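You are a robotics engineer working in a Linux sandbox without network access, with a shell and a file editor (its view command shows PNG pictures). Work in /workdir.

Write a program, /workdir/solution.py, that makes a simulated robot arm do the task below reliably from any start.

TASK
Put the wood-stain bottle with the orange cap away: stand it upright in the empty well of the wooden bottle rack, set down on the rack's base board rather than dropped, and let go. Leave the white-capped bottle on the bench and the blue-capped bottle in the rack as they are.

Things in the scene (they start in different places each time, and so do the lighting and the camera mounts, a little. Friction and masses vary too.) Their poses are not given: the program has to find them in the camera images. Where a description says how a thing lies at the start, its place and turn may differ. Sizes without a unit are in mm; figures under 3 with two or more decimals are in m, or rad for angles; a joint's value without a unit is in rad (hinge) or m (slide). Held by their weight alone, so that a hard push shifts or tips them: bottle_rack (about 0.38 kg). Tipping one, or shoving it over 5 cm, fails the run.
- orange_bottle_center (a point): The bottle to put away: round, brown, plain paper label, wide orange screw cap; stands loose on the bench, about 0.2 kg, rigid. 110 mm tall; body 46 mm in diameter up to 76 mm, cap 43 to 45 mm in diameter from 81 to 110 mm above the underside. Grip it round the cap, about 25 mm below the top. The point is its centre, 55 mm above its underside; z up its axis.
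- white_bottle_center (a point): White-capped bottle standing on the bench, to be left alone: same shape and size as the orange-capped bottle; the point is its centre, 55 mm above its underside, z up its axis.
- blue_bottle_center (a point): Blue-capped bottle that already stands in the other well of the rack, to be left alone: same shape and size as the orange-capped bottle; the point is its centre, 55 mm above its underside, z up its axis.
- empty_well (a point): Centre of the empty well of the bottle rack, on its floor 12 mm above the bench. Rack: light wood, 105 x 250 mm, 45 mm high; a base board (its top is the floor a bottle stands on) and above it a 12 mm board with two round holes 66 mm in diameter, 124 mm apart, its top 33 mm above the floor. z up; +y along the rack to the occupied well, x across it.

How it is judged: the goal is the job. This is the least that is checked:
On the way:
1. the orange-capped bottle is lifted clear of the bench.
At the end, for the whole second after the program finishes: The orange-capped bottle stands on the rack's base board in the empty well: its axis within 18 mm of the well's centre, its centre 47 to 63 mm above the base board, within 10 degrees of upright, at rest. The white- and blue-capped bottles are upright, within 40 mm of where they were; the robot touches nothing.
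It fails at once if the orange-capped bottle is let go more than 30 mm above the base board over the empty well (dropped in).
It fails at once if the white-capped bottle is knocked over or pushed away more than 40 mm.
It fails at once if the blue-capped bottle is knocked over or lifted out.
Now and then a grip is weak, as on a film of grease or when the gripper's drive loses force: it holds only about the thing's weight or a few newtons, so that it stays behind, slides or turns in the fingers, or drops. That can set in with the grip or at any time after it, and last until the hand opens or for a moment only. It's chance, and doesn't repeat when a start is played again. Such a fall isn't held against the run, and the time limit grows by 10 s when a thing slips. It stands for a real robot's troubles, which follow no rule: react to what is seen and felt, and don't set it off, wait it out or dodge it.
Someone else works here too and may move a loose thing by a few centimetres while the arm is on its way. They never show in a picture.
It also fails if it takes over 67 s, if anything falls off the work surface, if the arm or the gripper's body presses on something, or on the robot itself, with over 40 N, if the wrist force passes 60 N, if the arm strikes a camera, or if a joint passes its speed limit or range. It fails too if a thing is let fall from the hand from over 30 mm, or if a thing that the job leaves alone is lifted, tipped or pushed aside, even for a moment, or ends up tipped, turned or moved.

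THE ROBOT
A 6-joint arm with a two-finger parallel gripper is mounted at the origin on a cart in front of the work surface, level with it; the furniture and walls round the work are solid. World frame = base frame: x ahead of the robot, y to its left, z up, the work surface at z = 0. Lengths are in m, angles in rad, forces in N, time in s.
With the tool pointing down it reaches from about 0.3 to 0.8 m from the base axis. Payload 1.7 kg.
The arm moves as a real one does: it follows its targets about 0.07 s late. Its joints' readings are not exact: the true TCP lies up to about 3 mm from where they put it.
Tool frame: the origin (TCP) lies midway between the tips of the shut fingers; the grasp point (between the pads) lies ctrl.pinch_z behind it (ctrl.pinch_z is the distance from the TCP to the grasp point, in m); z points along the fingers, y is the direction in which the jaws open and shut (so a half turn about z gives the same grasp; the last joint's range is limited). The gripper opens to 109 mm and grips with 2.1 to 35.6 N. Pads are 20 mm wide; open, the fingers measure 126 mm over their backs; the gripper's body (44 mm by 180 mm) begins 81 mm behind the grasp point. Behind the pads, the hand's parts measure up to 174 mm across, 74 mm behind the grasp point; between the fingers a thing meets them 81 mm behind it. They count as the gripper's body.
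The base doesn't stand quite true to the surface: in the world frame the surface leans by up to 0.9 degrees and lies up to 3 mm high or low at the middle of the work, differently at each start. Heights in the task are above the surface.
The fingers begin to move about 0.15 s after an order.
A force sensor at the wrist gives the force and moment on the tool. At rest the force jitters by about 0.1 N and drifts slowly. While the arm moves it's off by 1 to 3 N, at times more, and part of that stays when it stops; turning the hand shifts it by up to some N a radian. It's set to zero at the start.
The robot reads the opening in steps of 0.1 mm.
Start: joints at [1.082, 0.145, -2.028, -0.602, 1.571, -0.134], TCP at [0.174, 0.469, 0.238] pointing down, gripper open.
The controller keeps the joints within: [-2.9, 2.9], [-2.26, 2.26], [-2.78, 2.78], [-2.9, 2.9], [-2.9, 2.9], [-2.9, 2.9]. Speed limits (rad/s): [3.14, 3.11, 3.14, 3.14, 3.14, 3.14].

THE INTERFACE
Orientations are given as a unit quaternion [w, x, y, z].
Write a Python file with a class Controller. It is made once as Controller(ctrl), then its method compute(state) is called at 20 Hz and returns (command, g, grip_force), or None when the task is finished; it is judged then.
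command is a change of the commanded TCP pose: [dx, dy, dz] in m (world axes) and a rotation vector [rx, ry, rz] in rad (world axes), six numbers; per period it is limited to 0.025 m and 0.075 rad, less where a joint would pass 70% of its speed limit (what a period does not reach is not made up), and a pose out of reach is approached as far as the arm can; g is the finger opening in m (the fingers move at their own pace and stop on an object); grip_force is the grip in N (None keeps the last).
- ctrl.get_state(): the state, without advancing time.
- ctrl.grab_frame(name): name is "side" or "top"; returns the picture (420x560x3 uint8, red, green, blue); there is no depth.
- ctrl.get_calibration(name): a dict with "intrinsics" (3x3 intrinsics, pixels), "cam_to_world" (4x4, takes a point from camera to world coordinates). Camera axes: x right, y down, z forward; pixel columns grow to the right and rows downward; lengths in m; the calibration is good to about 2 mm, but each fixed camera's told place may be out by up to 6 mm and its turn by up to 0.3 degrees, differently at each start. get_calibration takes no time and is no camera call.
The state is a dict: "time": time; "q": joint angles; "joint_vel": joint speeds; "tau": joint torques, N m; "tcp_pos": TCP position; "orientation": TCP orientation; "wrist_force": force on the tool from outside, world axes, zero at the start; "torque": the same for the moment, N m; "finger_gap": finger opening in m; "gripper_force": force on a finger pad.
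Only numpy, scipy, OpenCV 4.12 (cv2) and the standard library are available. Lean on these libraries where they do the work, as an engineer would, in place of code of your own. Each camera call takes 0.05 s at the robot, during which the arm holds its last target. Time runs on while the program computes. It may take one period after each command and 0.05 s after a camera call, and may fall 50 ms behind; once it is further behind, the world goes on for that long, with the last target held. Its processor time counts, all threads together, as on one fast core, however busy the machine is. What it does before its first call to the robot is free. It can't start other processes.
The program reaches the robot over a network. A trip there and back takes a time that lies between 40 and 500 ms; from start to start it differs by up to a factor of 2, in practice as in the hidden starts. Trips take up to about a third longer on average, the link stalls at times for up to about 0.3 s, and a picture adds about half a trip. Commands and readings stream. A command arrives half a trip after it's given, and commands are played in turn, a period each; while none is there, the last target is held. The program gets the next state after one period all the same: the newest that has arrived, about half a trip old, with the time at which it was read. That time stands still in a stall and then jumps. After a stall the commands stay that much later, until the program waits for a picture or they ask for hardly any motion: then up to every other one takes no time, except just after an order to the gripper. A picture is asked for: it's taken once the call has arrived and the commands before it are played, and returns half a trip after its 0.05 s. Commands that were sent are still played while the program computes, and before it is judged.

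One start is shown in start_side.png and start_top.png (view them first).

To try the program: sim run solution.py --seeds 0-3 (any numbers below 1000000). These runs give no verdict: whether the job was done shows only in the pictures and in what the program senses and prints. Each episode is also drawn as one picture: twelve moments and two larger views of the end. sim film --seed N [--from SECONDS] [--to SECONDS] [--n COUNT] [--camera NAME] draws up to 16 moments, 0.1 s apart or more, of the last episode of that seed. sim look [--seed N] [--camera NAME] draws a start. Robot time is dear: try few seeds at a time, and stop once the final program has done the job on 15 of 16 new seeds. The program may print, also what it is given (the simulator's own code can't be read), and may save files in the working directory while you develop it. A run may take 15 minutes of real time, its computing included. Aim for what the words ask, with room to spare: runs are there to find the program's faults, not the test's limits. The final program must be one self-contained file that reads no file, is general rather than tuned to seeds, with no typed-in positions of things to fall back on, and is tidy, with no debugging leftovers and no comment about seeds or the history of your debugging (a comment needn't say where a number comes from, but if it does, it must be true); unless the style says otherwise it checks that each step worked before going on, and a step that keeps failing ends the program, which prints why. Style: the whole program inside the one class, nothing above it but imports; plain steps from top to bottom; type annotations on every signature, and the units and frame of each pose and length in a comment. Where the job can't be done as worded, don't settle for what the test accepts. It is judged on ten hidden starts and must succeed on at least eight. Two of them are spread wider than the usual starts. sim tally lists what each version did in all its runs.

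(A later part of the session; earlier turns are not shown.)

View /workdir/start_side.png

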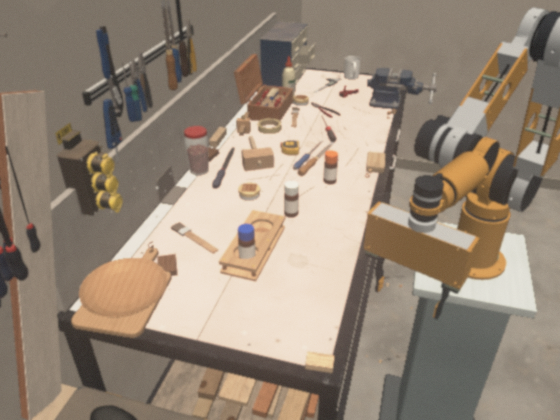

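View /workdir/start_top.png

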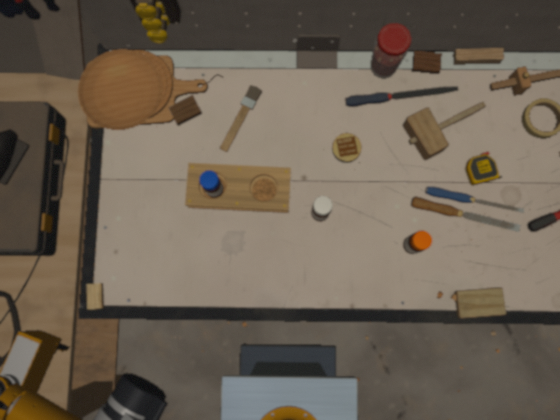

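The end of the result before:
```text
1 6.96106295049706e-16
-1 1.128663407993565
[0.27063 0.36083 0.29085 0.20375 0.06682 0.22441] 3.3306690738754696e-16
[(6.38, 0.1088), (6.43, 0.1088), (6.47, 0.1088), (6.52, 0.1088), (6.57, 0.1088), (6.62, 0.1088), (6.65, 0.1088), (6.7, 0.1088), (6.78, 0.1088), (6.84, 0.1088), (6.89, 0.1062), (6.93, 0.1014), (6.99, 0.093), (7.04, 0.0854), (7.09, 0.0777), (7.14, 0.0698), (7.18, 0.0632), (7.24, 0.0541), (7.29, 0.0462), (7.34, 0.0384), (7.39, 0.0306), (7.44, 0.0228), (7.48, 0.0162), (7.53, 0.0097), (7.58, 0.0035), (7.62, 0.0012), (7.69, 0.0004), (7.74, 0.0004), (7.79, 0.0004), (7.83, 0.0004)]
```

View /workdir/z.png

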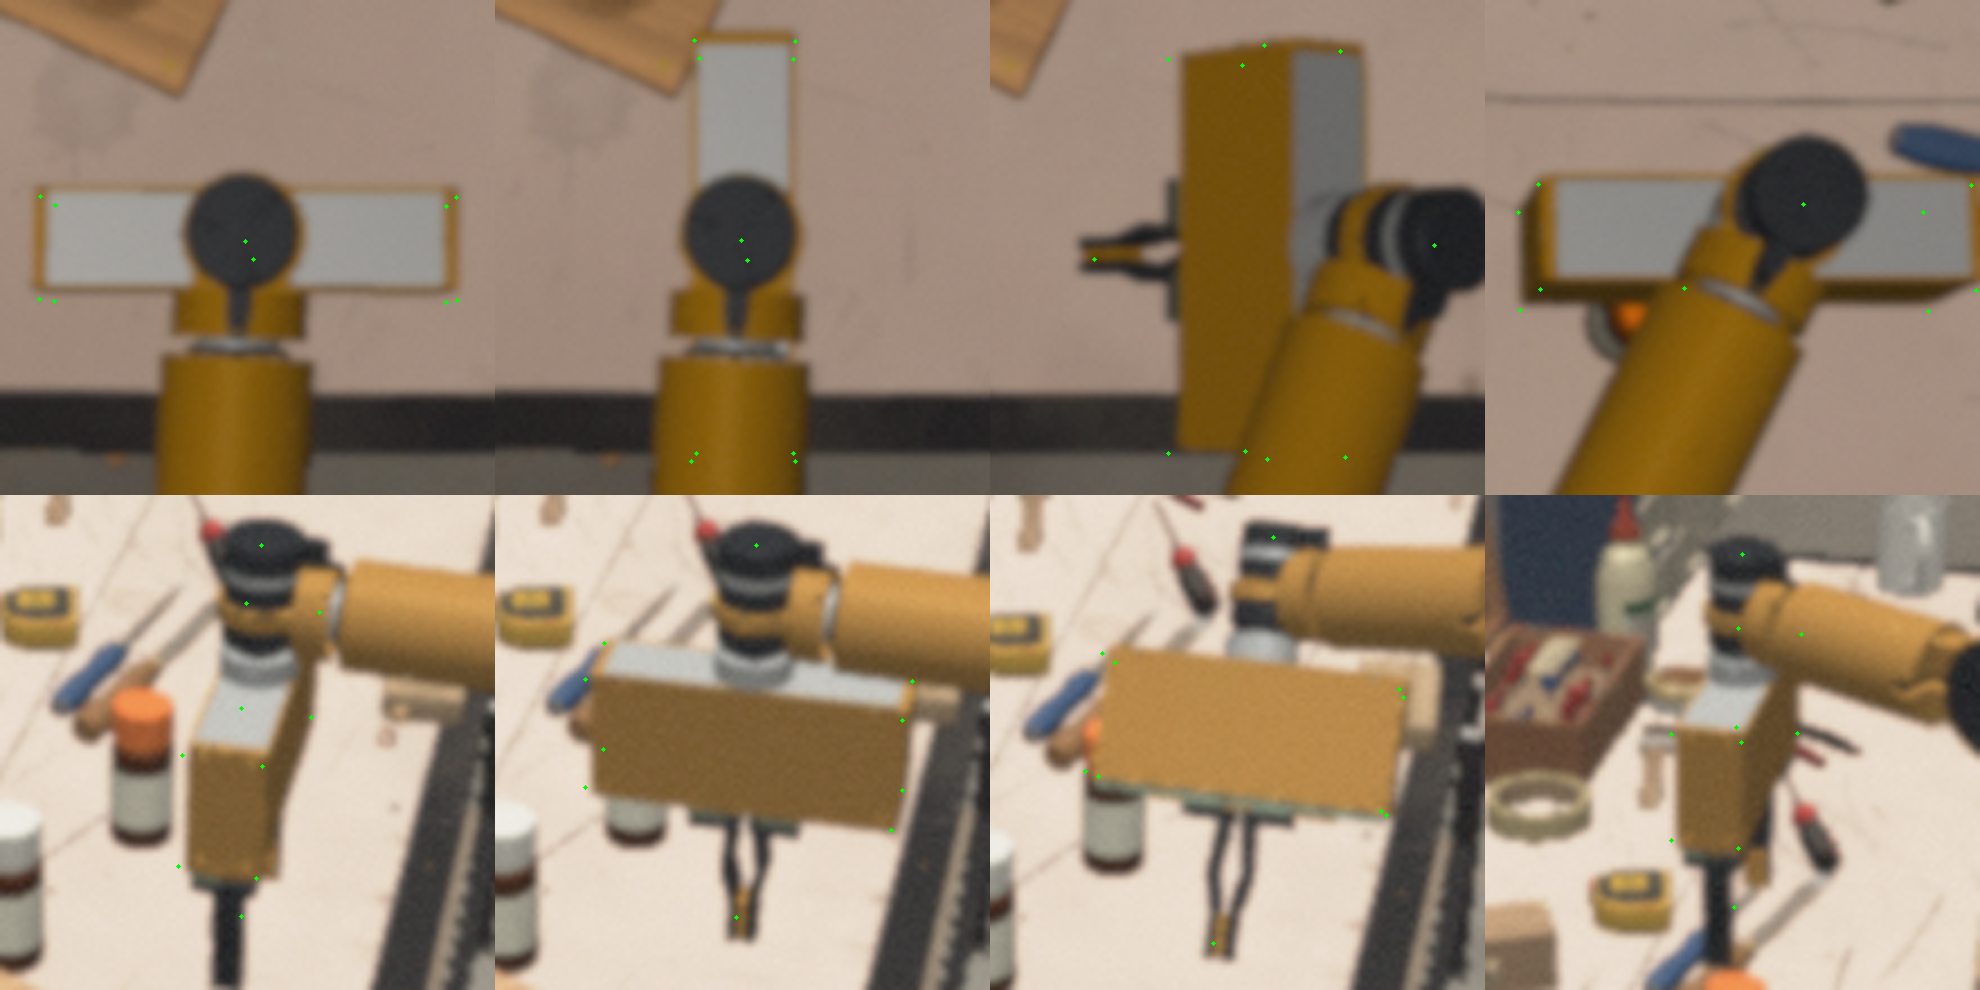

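```bash
cd /workdir; cat > solution.py <<'E'
from collections.abc import Callable, Generator
from typing import Any

import cv2
import numpy as np
from scipy import ndimage, optimize
from scipy.spatial.transform import Rotation


class Controller:
    """Stands the orange-capped bottle in the empty well of the rack.

    Units are m, rad, N and s; px marks picture coordinates (column, row). Frames:
      world: the robot's base frame, as its joint readings give it.
      scene: the world as the top camera's calibration gives it, with the bench at z = 0.
             world = scene + self.offset, measured by finding the hand in the top picture.
      tool:  origin at the TCP, z along the fingers, y along the jaws' travel.
    Each step is a generator that yields one command per period; `run` is the whole job.
    """

    Command = tuple[np.ndarray, float, float]
    Step = Generator[Command, None, Any]

    # Bottle: m, heights above its underside.
    RADIUS = 0.023
    CAP_RADIUS = 0.022
    CAP_CENTRE = 0.0955
    CAP_HALF = 0.0145
    GRIP_HEIGHT = 0.088
    # Rack: m, heights above the bench; half sizes across and along it.
    RACK_HALF = (0.0525, 0.125)
    RACK_TOP = 0.045
    FLOOR = 0.012
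    WELL_FROM_MIDDLE = 0.062
    # Grey plate on the back of the gripper's body: m, tool frame.
    PLATE_HALF = (0.020, 0.085)
    PLATE_Z = -0.165
    # Gripper: openings in m, force in N.
    OPEN = 0.109
    HELD_GAP = (0.036, 0.052)
    GRIP_FORCE = 22.0
    # Motion: s; m above the bench; m/s.
    PERIOD = 0.05
    TIME_LIMIT = 67.0
    TRAVEL_Z = 0.20
    CARRY_CLEARANCE = 0.08
    FAST, CARRY, SLOW, CREEP = 0.35, 0.12, 0.05, 0.006

    def __init__(self, ctrl: Any) -> None:
        self.ctrl = ctrl
        self.state: dict[str, Any] = {}
        self.cameras = {name: ctrl.get_calibration(name) for name in ("top", "side")}
        self.shift = {name: np.zeros(2) for name in self.cameras}  # px, aligns a camera with the scene frame
        self.pictures: dict[str, np.ndarray] = {}
        self.offset = np.zeros(3)  # m, world minus scene
        self.pos, self.rot = np.zeros(3), Rotation.identity()  # commanded TCP pose: m, world
        self.opening = self.OPEN  # m, commanded
        self.cap = self.white = self.blue = None  # centres of the three caps: m, scene
        self.cap_pixel = None  # orange cap in the side picture of the last survey: px
        self.rack = None  # x, y of its middle (m) and yaw (rad): scene
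        self.wood = 0.0  # colour saturation of the rack in the top picture
        self.in_hand = np.zeros(3)  # from the TCP to the held cap, as the side camera sees it: m, world axes
        self.steps = self.run()

    def compute(self, state: dict[str, Any]) -> Command | None:
        self.state = state
        try:
            return next(self.steps, None)
        except RuntimeError as reason:
            print(f"Stopped: {reason}")
            return None

    # ------------------------------------------------------------------ the job

    def run(self) -> Step:
        """Survey, pick, carry, insert; after a mishap start over from what the cameras show."""
        self.adopt_pose()
        parked = (self.pos.copy(), self.rot)  # m, world; here the arm hides nothing on the bench
        self.survey()
        for _ in range(6):
            if (yield from self.grasp()) and (yield from self.lift()) and (yield from self.carry()):
                yield from self.insert()
            yield from self.withdraw()
            yield from self.move(*parked, self.FAST)
            self.survey()
            if self.stands_in_well():
                print("Done: the bottle stands in the well.")
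                return
        raise RuntimeError("the bottle is not in the well after six attempts")

    def survey(self) -> None:
        """Locate the bottles and the rack, with the arm out of the way."""
        for _ in range(3):
            self.look("top", "side")
            missing = self.read_scene()
            if missing is None:
                return
        raise RuntimeError(f"cannot find the {missing}")

    def grasp(self) -> Step:
        """Close the fingers round the cap of the standing bottle; True if it is held."""
        rot = self.grasp_turn()
        tcp = self.cap + self.up(self.GRIP_HEIGHT - self.CAP_CENTRE - self.ctrl.pinch_z)  # m, scene
        above = self.cap + self.up(0.045)  # m, scene
        yield from self.move(np.r_[(tcp + self.offset)[:2], self.TRAVEL_Z], rot, self.FAST)
        yield from self.move(above + self.offset, rot, self.CARRY)
        yield from self.wait(0.15)
        self.look("top", "side")
        self.measure_offset()
        if self.cap_has_moved():
            return False
        yield from self.move(above + self.offset, rot, self.SLOW)
        if not (yield from self.move(tcp + self.offset, rot, self.SLOW, self.pushed(8.0))):
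            print("The fingers met something on the way down.")
            return False
        self.look("side")
        if self.cap_has_moved():
            return False
        return (yield from self.close())

    def lift(self) -> Step:
        """Raise the bottle to carrying height; put it back if it slides. True if it came along."""
        self.look("side")
        start = self.pos.copy()  # m, world
        seen = self.cap_from_side(self.cap)  # m, scene
        self.in_hand = (self.cap if seen is None else seen) + self.offset - start
        height = max(self.tcp_height(self.CARRY_CLEARANCE), start[2] + 0.035)  # m, world
        yield from self.move(np.r_[start[:2], height], self.rot, 1.5 * self.SLOW, self.lost)
        yield from self.wait(0.15)
        self.look("side")
        if self.lost():
            print("The bottle slipped out on lifting.")
            return False
        slide = self.slide()  # m
        if slide > 0.008:
            print("The bottle slides in the fingers: setting it down to grip again.")
            yield from self.set_down(start[2] + slide)
            yield from self.release()
            return False
        return True

    def carry(self) -> Step:
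        """Take the bottle round the other two to above the well; True if it is still held."""
        goal = np.r_[self.well()[:2], self.pos[2]]  # m, scene
        rot = self.pointing_down(self.facing_yaw(goal))
        for point in self.route(self.pos - self.offset, goal):
            if not (yield from self.move(point + self.offset, rot, self.CARRY, self.lost)):
                print("The bottle slipped out on the way.")
                return False
        return True

    def insert(self) -> Step:
        """Line up with the well, lower the bottle until the base board bears it, and let go."""
        hover = self.pos[2]  # m, world
        for _ in range(5):
            yield from self.wait(0.15)
            self.look("top", "side")
            if self.lost():
                print("The bottle slipped out above the rack.")
                return
            slide = self.slide()  # m
            self.measure_offset()
            if not self.track_rack():
                print("The rack does not show clearly.")
                continue
            goal = np.r_[(self.well() + self.offset)[:2], hover]  # m, world
            moved = np.linalg.norm(goal - self.pos) > 0.012
            yield from self.move(goal, self.rot, self.SLOW)
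            if moved:
                print("The rack has been moved.")
                continue
            floor = self.tcp_height(self.FLOOR) + slide  # m, world
            contact = yield from self.set_down(floor)
            if self.lost():
                print("The bottle slipped out on lowering.")
                return
            if contact is not None and contact < floor + 0.018:
                yield from self.release()
                return
            print("The bottle did not come to rest on the base board.")
            yield from self.move(goal, self.rot, self.SLOW)
        raise RuntimeError("cannot get the bottle into the well")

    def stands_in_well(self) -> bool:
        """Whether the surveyed cap is where that of a bottle upright in the well must be."""
        error = self.cap - self.well() - self.up(self.CAP_CENTRE)  # m, scene
        return bool(np.linalg.norm(error[:2]) < 0.014 and abs(error[2]) < 0.01)

    # ------------------------------------------------------------------ hand and arm

    def close(self) -> Step:
        """Shut the fingers; True if they grip something of the bottle's width firmly."""
        self.opening = 0.0
        for _ in range(40):
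            yield from self.wait(self.PERIOD)
            if self.state["gripper_force"] > 0.6 * self.GRIP_FORCE and not self.lost():
                return True
        print("No firm grip on the bottle.")
        yield from self.release()
        return False

    def release(self) -> Step:
        """Open the fingers clear of the cap."""
        self.opening = 0.085
        for _ in range(60):
            yield from self.wait(self.PERIOD)
            if self.state["finger_gap"] > 0.06:
                return
        raise RuntimeError("the gripper does not open")

    def withdraw(self) -> Step:
        """Take the empty hand straight up, clear of all bottles."""
        if self.opening == 0.0:
            yield from self.release()
        yield from self.move(np.r_[self.pos[:2], self.TRAVEL_Z], self.rot, 0.5 * self.FAST)
        self.opening = self.OPEN

    def set_down(self, expected: float) -> Step:
        """Lower the bottle by feel; `expected` and the result are the TCP's height at contact (m, world)."""
        for depth, speed, force in ((-0.010, 0.7 * self.SLOW, 6.0), (0.018, self.CREEP, 3.5)):
            pushed = self.pushed(force)
            goal = np.r_[self.pos[:2], min(expected - depth, self.pos[2])]  # m, world
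            yield from self.move(goal, self.rot, speed, lambda: pushed() or self.lost())
            if self.lost():
                return None
            if pushed():
                contact = self.state["tcp_pos"][2]
                yield from self.move(np.r_[self.pos[:2], contact], self.rot, self.SLOW)
                return contact
        return None

    def move(self, pos: np.ndarray, rot: Rotation, speed: float, stop: Callable[[], bool] | None = None) -> Step:
        """Go straight to a TCP pose (m, world) at `speed` (m/s); False if `stop` cut the move short."""
        travel = np.r_[pos - self.pos, (rot * self.rot.inv()).as_rotvec()]  # m and rad, world
        duration = max(np.linalg.norm(travel[:3]) / speed, np.linalg.norm(travel[3:]) / 1.1)  # s
        ramp = np.hanning(10 if speed > self.SLOW else 5)[1:-1]
        shares = np.convolve(np.ones(int(duration / self.PERIOD) + 1), ramp)
        for share in shares / shares.sum():
            if stop is not None and stop():
                return False
            self.pos = self.pos + share * travel[:3]
            self.rot = Rotation.from_rotvec(share * travel[3:]) * self.rot
            yield share * travel, self.opening, self.GRIP_FORCE
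        return True

    def wait(self, seconds: float) -> Step:
        for _ in range(round(seconds / self.PERIOD)):
            yield np.zeros(6), self.opening, self.GRIP_FORCE

    def adopt_pose(self) -> None:
        """Count further moves from the pose that the resting arm reports."""
        self.pos = np.array(self.state["tcp_pos"])
        self.rot = Rotation.from_quat(self.state["orientation"], scalar_first=True)

    def pushed(self, force: float) -> Callable[[], bool]:
        """A test for the upward force on the tool having grown by `force` (N) from now."""
        limit = self.state["wrist_force"][2] + force
        return lambda: bool(self.state["wrist_force"][2] > limit)

    def lost(self) -> bool:
        return not self.HELD_GAP[0] < self.state["finger_gap"] < self.HELD_GAP[1]

    # ------------------------------------------------------------------ planning

    def grasp_turn(self) -> Rotation:
        """A downward hand whose fingers clear the other bottles and leave the cap in the side view."""
        turns = np.radians(np.arange(-50, 51, 5))
        yaws = self.facing_yaw(self.cap) + turns  # rad, world
        spans = 0.06 * np.c_[np.sin(yaws), -np.cos(yaws), 0 * yaws]  # cap to open finger: m, scene
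        room = np.array([self.room(self.cap - span, self.cap + span) for span in spans])  # m
        return self.pointing_down(yaws[np.argmax(np.minimum(room, 0.075) - 0.01 * np.abs(turns))])

    def route(self, start: np.ndarray, goal: np.ndarray) -> list[np.ndarray]:
        """Waypoints to `goal` (m, scene) with the least detour that keeps clear of the other bottles."""
        needed = min(0.09, self.room(start, start) - 0.004, self.room(goal, goal) - 0.004)  # m
        if self.room(start, goal) >= needed:
            return [goal]
        vias = (start + goal) / 2 + np.c_[self.grid(0.3, 0.02), np.zeros(31 * 31)]  # m, scene
        for via in sorted(vias, key=lambda p: np.linalg.norm(p - start) + np.linalg.norm(p - goal)):
            if 0.38 < np.hypot(*via[:2]) < 0.74 and min(self.room(start, via), self.room(via, goal)) >= needed:
                return [via, goal]
        return [start + self.up(0.07), goal + self.up(0.07), goal]

    def room(self, start: np.ndarray, end: np.ndarray) -> float:
        """Level distance (m) from a segment (m, scene) to the nearer of the other bottles' axes."""
        along = (end - start)[:2]
        others = np.array([self.white - start, self.blue - start])[:, :2]
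        share = np.clip(others @ along / max(along @ along, 1e-9), 0, 1)
        return float(np.linalg.norm(others - np.outer(share, along), axis=1).min())

    def facing_yaw(self, point: np.ndarray) -> float:
        """Hand yaw (rad, world) that lets the side camera look between the fingers at `point` (m, scene)."""
        x, y, _ = self.cameras["side"]["cam_to_world"][:3, 3] - point
        return float(np.arctan2(y, x))

    def tcp_height(self, underside: float) -> float:
        """TCP height (m, world) that puts the held bottle's underside at `underside` (m, scene)."""
        return underside + self.GRIP_HEIGHT - self.ctrl.pinch_z

    def well(self) -> np.ndarray:
        """Centre of the empty well's floor: m, scene."""
        x, y, yaw = self.rack
        return np.array([x + self.WELL_FROM_MIDDLE * np.sin(yaw), y - self.WELL_FROM_MIDDLE * np.cos(yaw), self.FLOOR])

    @staticmethod
    def pointing_down(yaw: float) -> Rotation:
        """Tool orientation with z down and x at `yaw` (rad, world)."""
        return Rotation.from_euler("ZX", [yaw, np.pi])

    @staticmethod
    def up(height: float) -> np.ndarray:
        return np.array([0.0, 0.0, height])

    @staticmethod
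    def grid(reach: float, step: float) -> np.ndarray:
        """The points of a square grid round the origin."""
        ticks = np.arange(-reach, reach + step / 2, step)
        return np.stack(np.meshgrid(ticks, ticks), axis=-1).reshape(-1, 2)

    # ------------------------------------------------------------------ finding things

    def look(self, *names: str) -> None:
        """Take pictures; they come once all commands are played, so the arm's pose is current too."""
        for name in names:
            self.pictures[name] = self.ctrl.grab_frame(name).astype(np.float32)
        self.state = self.ctrl.get_state()
        self.adopt_pose()

    def read_scene(self) -> str | None:
        """Update every pose from the last pictures; returns the name of what is missing, if anything."""
        blue = self.find_cap("blue", self.FLOOR + self.CAP_CENTRE)
        if blue is None:
            return "blue-capped bottle"
        self.blue = blue
        shift, quality = self.match("side", self.colour("side", "blue"), self.cap_model(blue), 10)
        if quality > 0.7:
            self.shift["side"] += shift
        if not self.find_rack():
            return "rack"
        self.white = self.find_cap("white", self.CAP_CENTRE)
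        if self.white is None:
            return "white-capped bottle"
        self.cap = self.find_cap("orange", self.CAP_CENTRE)
        if self.cap is None:
            return "orange-capped bottle"
        # The side view tells what the bottle stands on: the bench, the base board or the top board.
        pixel = self.project("top", self.cap)
        orange = self.colour("side", "orange")
        fits = []
        for height in np.arange(0.02, 0.16, 0.01):  # m, scene
            point = self.on_level(pixel, height)
            shift, quality = self.match("side", orange, self.cap_model(point), 4)
            fits.append((quality, *(self.project("side", point) + shift)))
        self.cap_pixel = np.array(max(fits)[1:])
        self.cap = self.triangulate(pixel, self.cap_pixel)
        return None

    def find_cap(self, colour: str, height: float) -> np.ndarray | None:
        """Centre (m, scene) of the best cap of a colour in the top picture, taken to be at `height` (m)."""
        image = self.colour("top", colour)
        blobs = cv2.GaussianBlur(image, (0, 0), 5) - cv2.GaussianBlur(image, (0, 0), 10)
        rows, columns = np.nonzero(blobs == ndimage.maximum_filter(blobs, 15))
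        order = np.argsort(-blobs[rows, columns])
        points = [self.on_level(pixel, height) for pixel in np.c_[columns, rows][order[:60]]]
        points = [p for p in points if p[0] > 0.2 and np.hypot(*p[:2]) < 0.85][:6]  # ahead and within reach
        fits = [(*self.match("top", image, self.cap_model(p), 5), p) for p in points]
        shift, quality, point = max(fits, key=lambda fit: fit[1], default=(0, 0, 0))
        return self.on_level(self.project("top", point) + shift, height) if quality > 0.6 else None

    def find_rack(self) -> bool:
        """Find the rack at any yaw round the blue-capped bottle; True if it shows."""
        around = self.ring(np.r_[self.blue[:2], self.RACK_TOP], self.up(1), 0.044)  # on the top board: m, scene
        self.wood = float(np.median(self.sample(self.colour("top", "saturation"), self.project("top", around))))
        yaws = np.radians(np.arange(-180, 180, 4))
        middles = self.blue[:2] + self.WELL_FROM_MIDDLE * np.c_[np.sin(yaws), -np.cos(yaws)]  # m, scene
        return self.fit_rack(np.c_[middles, yaws], 6)

    def track_rack(self) -> bool:
        """Find the rack, partly hidden by the hand, near its last pose; True if it shows."""
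        return self.fit_rack(self.rack + np.outer(np.radians(np.arange(-20, 21, 4)), [0, 0, 1]), 28)

    def fit_rack(self, guesses: np.ndarray, reach: int) -> bool:
        """Fit the rack's outline from guessed poses (m, m, rad; scene), each shifted by up to `reach` px."""
        image = self.colour("top", "wood")
        shifts = self.grid(reach, 2)  # px
        scores = np.array([self.contrast(image, self.outline("top", self.rack_model(g)), shifts) for g in guesses])
        which, where = np.unravel_index(scores.argmax(), scores.shape)
        pixel = self.project("top", np.r_[guesses[which, :2], self.RACK_TOP]) + shifts[where]
        pose = np.r_[self.on_level(pixel, self.RACK_TOP)[:2], guesses[which, 2]]
        simplex = pose + np.vstack([np.zeros(3), np.diag([0.003, 0.003, 0.03])])
        fit = optimize.minimize(lambda p: -self.contrast(image, self.outline("top", self.rack_model(p)), np.zeros(2)),
                                pose, method="Nelder-Mead", options={"initial_simplex": simplex, "xatol": 2e-4})
        if -fit.fun < 0.3:
            return False
        self.rack = fit.x
        return True

    def measure_offset(self) -> None:
        """Compare the hand's grey plate in the top picture with where the joint readings put it."""
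        plate = self.pos + self.rot.apply(self.box(self.PLATE_HALF, [self.PLATE_Z]))  # m, world
        shift, quality = self.match("top", self.colour("top", "grey"), plate, 10)
        if quality < 0.25:
            print("The hand does not show clearly: keeping the last camera offset.")
            return
        middle = plate.mean(axis=0)  # m, world
        self.offset = middle - self.on_level(self.project("top", middle) + shift, middle[2])

    def cap_from_side(self, guess: np.ndarray) -> np.ndarray | None:
        """The point (m, scene) nearest to `guess` on the side camera's line of sight to the orange cap."""
        shift, quality = self.match("side", self.colour("side", "orange"), self.cap_model(guess), 12)
        if quality < 0.5:
            return None
        origin, direction = self.ray("side", self.project("side", guess) + shift)
        return origin + direction * ((guess - origin)[:2] @ direction[:2]) / (direction[:2] @ direction[:2])

    def cap_has_moved(self) -> bool:
        seen = self.cap_from_side(self.cap)  # m, scene
        moved = seen is None or np.linalg.norm(self.project("side", seen) - self.cap_pixel) > 1.5
        if moved:
            print("The bottle has been moved.")
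        return bool(moved)

    def slide(self) -> float:
        """How far (m) the bottle has slid down in the fingers since it was gripped."""
        expected = self.pos - self.offset + self.in_hand  # m, scene
        seen = self.cap_from_side(expected)
        return 0.0 if seen is None else float(np.clip(expected[2] - seen[2], 0.0, 0.03))

    # ------------------------------------------------------------------ matching outlines

    def colour(self, name: str, kind: str) -> np.ndarray:
        """A map of the last picture that is high on `kind`, scaled so that a clear edge is a step of about 1."""
        red, green, blue = cv2.split(self.pictures[name])
        saturation = (red - blue) / (red + blue + 10)
        return {
            "orange": lambda: (2 * red - green - blue) / 120,
            "blue": lambda: (blue - red) / 80,
            "white": lambda: np.minimum(green, blue) / 40,
            "grey": lambda: (1.5 * blue - red) / 40,
            "saturation": lambda: saturation,
            "wood": lambda: -np.minimum(np.abs(saturation - self.wood), 0.35) / 0.15,
        }[kind]()

    def match(self, name: str, image: np.ndarray, model: np.ndarray, reach: int) -> tuple[np.ndarray, float]:
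        """The shift (px, up to `reach`) that best lays a model's outline (m, scene) on a map, and its contrast."""
        outline = self.outline(name, model)
        best = np.zeros(2)
        for grid in (self.grid(reach, 1), self.grid(1, 0.125)):
            scores = self.contrast(image, outline, best + grid)
            best = best + grid[scores.argmax()]
        return best, float(scores.max())

    def contrast(self, image: np.ndarray, outline: np.ndarray, shifts: np.ndarray) -> np.ndarray:
        """Mean step of a map across an outline at each shift (px); no single strong edge can dominate."""
        inside, outside = (self.sample(image, side + shifts[..., None, :]) for side in outline)
        return np.tanh(inside - outside).mean(axis=-1)

    def outline(self, name: str, model: np.ndarray) -> np.ndarray:
        """Points (px) just inside and just outside the silhouette of a convex model (m, scene)."""
        hull = cv2.convexHull(self.project(name, model).astype(np.float32))[:, 0]
        edges = np.roll(hull, -1, axis=0) - hull
        lengths = np.linalg.norm(edges, axis=1)
        ends = np.cumsum(lengths)
        along = (np.arange(64) + 0.5) / 64 * ends[-1]
        edge = np.searchsorted(ends, along)
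        tangents = edges[edge] / lengths[edge, None]
        points = hull[edge] + tangents * (along - ends[edge] + lengths[edge])[:, None]
        outward = 1.5 * np.c_[tangents[:, 1], -tangents[:, 0]]
        return np.array([points - outward, points + outward])

    @staticmethod
    def sample(image: np.ndarray, pixels: np.ndarray) -> np.ndarray:
        places = pixels.reshape(-1, pixels.shape[-2], 2).astype(np.float32)
        values = cv2.remap(image, places, None, cv2.INTER_LINEAR, borderMode=cv2.BORDER_REPLICATE)
        return values.reshape(pixels.shape[:-1])

    # ------------------------------------------------------------------ models and cameras

    def cap_model(self, centre: np.ndarray) -> np.ndarray:
        """Rims of an upright cap with the given centre: m, scene."""
        axis = self.up(1)
        return np.vstack([self.ring(centre + end * self.CAP_HALF * axis, axis, self.CAP_RADIUS) for end in (-1, 1)])

    def rack_model(self, pose: np.ndarray) -> np.ndarray:
        """Corners (m, scene) of the rack at a pose (m, m, rad; scene)."""
        corners = self.box(self.RACK_HALF, [0.0, self.RACK_TOP])
        return Rotation.from_rotvec(self.up(pose[2])).apply(corners) + np.r_[pose[:2], 0.0]

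    @staticmethod
    def box(half: tuple[float, float], levels: list[float]) -> np.ndarray:
        return np.array([[x * half[0], y * half[1], z] for x in (-1, 1) for y in (-1, 1) for z in levels])

    @staticmethod
    def ring(centre: np.ndarray, axis: np.ndarray, radius: float) -> np.ndarray:
        angles = np.linspace(0, 2 * np.pi, 32, endpoint=False)
        return centre + radius * np.c_[np.cos(angles), np.sin(angles)] @ np.linalg.svd(axis[None])[2][1:]

    def project(self, name: str, points: np.ndarray) -> np.ndarray:
        """Points (m, scene) to px."""
        pose, intrinsics = self.cameras[name]["cam_to_world"], self.cameras[name]["intrinsics"]
        seen = (points - pose[:3, 3]) @ pose[:3, :3] @ intrinsics.T
        return seen[..., :2] / seen[..., 2:] + self.shift[name]

    def ray(self, name: str, pixel: np.ndarray) -> tuple[np.ndarray, np.ndarray]:
        """Origin (m) and direction, in the scene frame, of the line of sight through `pixel`."""
        pose, intrinsics = self.cameras[name]["cam_to_world"], self.cameras[name]["intrinsics"]
        return pose[:3, 3], pose[:3, :3] @ np.linalg.solve(intrinsics, np.r_[pixel - self.shift[name], 1.0])

    def on_level(self, pixel: np.ndarray, height: float) -> np.ndarray:
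        """The point (m, scene) at `height` that the top camera sees at `pixel`."""
        origin, direction = self.ray("top", pixel)
        return origin + direction * (height - origin[2]) / direction[2]

    def triangulate(self, top_pixel: np.ndarray, side_pixel: np.ndarray) -> np.ndarray:
        """The point (m, scene) on the top camera's line of sight nearest to the side camera's."""
        (top, down), (side, across) = self.ray("top", top_pixel), self.ray("side", side_pixel)
        return top + down * np.linalg.lstsq(np.c_[down, -across], side - top, rcond=None)[0][0]
E
cat > off.py <<'E'
import pickle,glob,cv2,numpy as np,time
from solution import Controller
np.set_printoptions(precision=4,suppress=True,linewidth=200)
class Fake:
    pinch_z=.0115
    def __init__(s,d): s.d=d
    def get_calibration(s,n): return s.d['c'+n]
    def grab_frame(s,n): return s.d[n]
    def get_state(s): return s.d['st']
def crop(c,n,models,ctr,h=60,k=3):
    o=c.project(n,ctr).astype(int)-h
    im=cv2.warpAffine(c.pictures[n].astype(np.uint8),np.array([[k,0,-k*o[0]],[0,k,-k*o[1]]],float),(2*h*k,2*h*k),flags=cv2.INTER_CUBIC)
    for m in models:
        for u in c.outline(n,m).mean(0)[::2]: cv2.circle(im,tuple(np.round((u-o)*k).astype(int)),1,(0,255,0),-1)
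    return im
def sheet(I,w,f='z.png'):
    I=I+[I[0]*0]*(-len(I)%w)
    cv2.imwrite(f,np.vstack([np.hstack(I[i:i+w]) for i in range(0,len(I),w)])[...,::-1])
if __name__=='__main__':
  I=[];J=[]
  for f in sorted(glob.glob('d/p*.pkl')):
    c=Controller(Fake(pickle.load(open(f,'rb'))));c.look('top','side');t=time.process_time();m=c.read_scene();t=time.process_time()-t
    if m: print(m);continue
    q=[c.match(n,c.colour(n,k),c.cap_model(p),3)[1] for n,k,p in(('top','orange',c.cap),('top','white',c.white),('top','blue',c.blue),('side','orange',c.cap),('side','blue',c.blue))]
    q.append(c.contrast(c.colour('top','wood'),c.outline('top',c.rack_model(c.rack)),np.zeros(2)))
    print(round(t,2),c.cap,c.white[:2],c.rack,(2*c.rack[:2]-c.well()[:2]-c.blue[:2]),c.shift['side'],np.round(q,2))
    I.append(crop(c,'top',[c.rack_model(c.rack),c.ring(c.well()+c.up(.033),c.up(1),.033),c.cap_model(c.blue)],np.r_[c.rack[:2],.04],65))
    J+=[crop(c,'top',[c.cap_model(c.cap)],c.cap,20,5),crop(c,'top',[c.cap_model(c.white)],c.white,20,5),crop(c,'side',[c.cap_model(c.cap)],c.cap,20,5)]
  sheet(I,4);sheet(J,9,'z2.png')
  for d in pickle.load(open('d/k.pkl','rb'))[1][1:]:
    c=Controller(Fake(d));c.look('top');c.measure_offset();print(c.pos,c.offset,c.match('top',c.colour('top','grey'),c.pos+c.rot.apply(c.box(c.PLATE_HALF,[c.PLATE_Z])),10))
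E
python off.py
```

View /workdir/z.png

View /workdir/z2.png

```text
white-capped bottle
white-capped bottle
0.1 [ 0.5335 -0.0962  0.0867] [0.2178 0.5897] [ 0.4539  0.3158 -0.3694] [-0.0011 -0.0018] [-0.375  1.375] [0.89 0.65 0.81 0.83 0.88 0.84]
0.1 [ 0.4707 -0.0814  0.0881] [0.4599 0.034 ] [ 0.6067  0.1261 -0.1983] [0.0021 0.0006] [0.875 0.125] [0.78 0.71 0.86 0.71 0.79 0.79]
0.1 [ 0.4751 -0.2446  0.0948] [ 0.5325 -0.0509] [0.4906 0.1946 0.0738] [0.0043 0.0001] [-0.25  -0.125] [0.83 0.63 0.84 0.68 0.85 0.79]
0.1 [0.6925 0.0114 0.0956] [ 0.5233 -0.1679] [ 0.5695  0.2277 -0.3832] [-0.0018  0.0003] [0. 0.] [0.74 0.67 0.84 0.63 0.7  0.83]
0.09 [ 0.3724 -0.2504  0.0907] [ 0.5943 -0.0917] [ 0.5867  0.2234 -0.1096] [-0.0057 -0.0019] [-0.125 -1.25 ] [0.69 0.65 0.75 0.71 0.81 0.79]
0.1 [ 0.4974 -0.0123  0.088 ] [ 0.4878 -0.2462] [ 0.4219  0.2559 -0.2442] [ 0.001  -0.0036] [-0.625 -0.5  ] [0.8  0.64 0.89 0.67 0.86 0.86]
0.1 [ 0.404  -0.2541  0.0923] [ 0.4634 -0.0728] [0.4735 0.2838 0.2594] [-0.0043 -0.0012] [ 1.25 -1.25] [0.79 0.63 0.79 0.68 0.73 0.83]
0.09 [ 0.535  -0.0607  0.0976] [ 0.4762 -0.0034] [0.6637 0.3108 0.2408] [-0.0004 -0.0047] [1.875 4.375] [0.73 0.72 0.77 0.7  0.79 0.83]
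0.1 [ 0.6121 -0.0487  0.0869] [ 0.5562 -0.2034] [ 0.5804  0.1645 -0.322 ] [-0.0006  0.003 ] [0. 0.] [0.82 0.61 0.8  0.64 0.66 0.8 ]
white-capped bottle
0.1 [0.7014 0.0957 0.0941] [ 0.5075 -0.2114] [ 0.58    0.2384 -0.2928] [0.0021 0.0002] [ 0.    -1.125] [0.72 0.67 0.84 0.7  0.8  0.79]
0.1 [0.6755 0.1178 0.0879] [ 0.4867 -0.1987] [ 0.5979  0.3684 -0.2143] [ 0.0021 -0.0035] [ 7.    -1.875] [0.73 0.69 0.75 0.78 0.84 0.82]
0.1 [0.5189 0.0712 0.0932] [ 0.5189 -0.146 ] [0.5385 0.2625 0.3285] [-0.0002 -0.0019] [-2.    -1.625] [0.86 0.66 0.85 0.65 0.88 0.8 ]
0.1 [ 0.6297 -0.0082  0.0858] [ 0.5259 -0.1588] [ 0.6081  0.319  -0.4088] [-0.0004  0.0026] [2.25  0.375] [0.64 0.63 0.76 0.75 0.83 0.73]
[0.3802 0.1004 0.2008] [-0.0033 -0.0007 -0.    ] (array([-0.375, -1.875]), 0.8245914578437805)
[0.3804 0.0503 0.101 ] [-0.0039 -0.0007  0.    ] (array([-0.375, -2.   ]), 0.8326877355575562)
[0.3803 0.0504 0.1009] [-0.0031 -0.001  -0.    ] (array([-0.5  , -1.625]), 0.8249956369400024)
[0.3801 0.0504 0.1007] [-0.0043 -0.0012  0.    ] (array([-0.625, -2.25 ]), 0.3593129515647888)
[0.3803 0.0504 0.1009] [-0.0032  0.0092  0.    ] (array([ 4.625, -1.625]), 0.37005263566970825)
[ 0.5002 -0.1896  0.1609] [-0.004   0.0027 -0.    ] (array([ 1.375, -2.125]), 0.6920329332351685)
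[ 0.5003 -0.1899  0.1606] [0.0026 0.0011 0.    ] (array([0.625, 1.375]), 0.798748254776001)
[0.5505 0.1203 0.1813] [ 0.0019  0.0007 -0.    ] (array([0.375, 1.   ]), 0.8137590289115906)
[0.5509 0.1203 0.1801] [-0.0057  0.0027 -0.    ] (array([ 1.5, -3. ]), 0.710360050201416)
```

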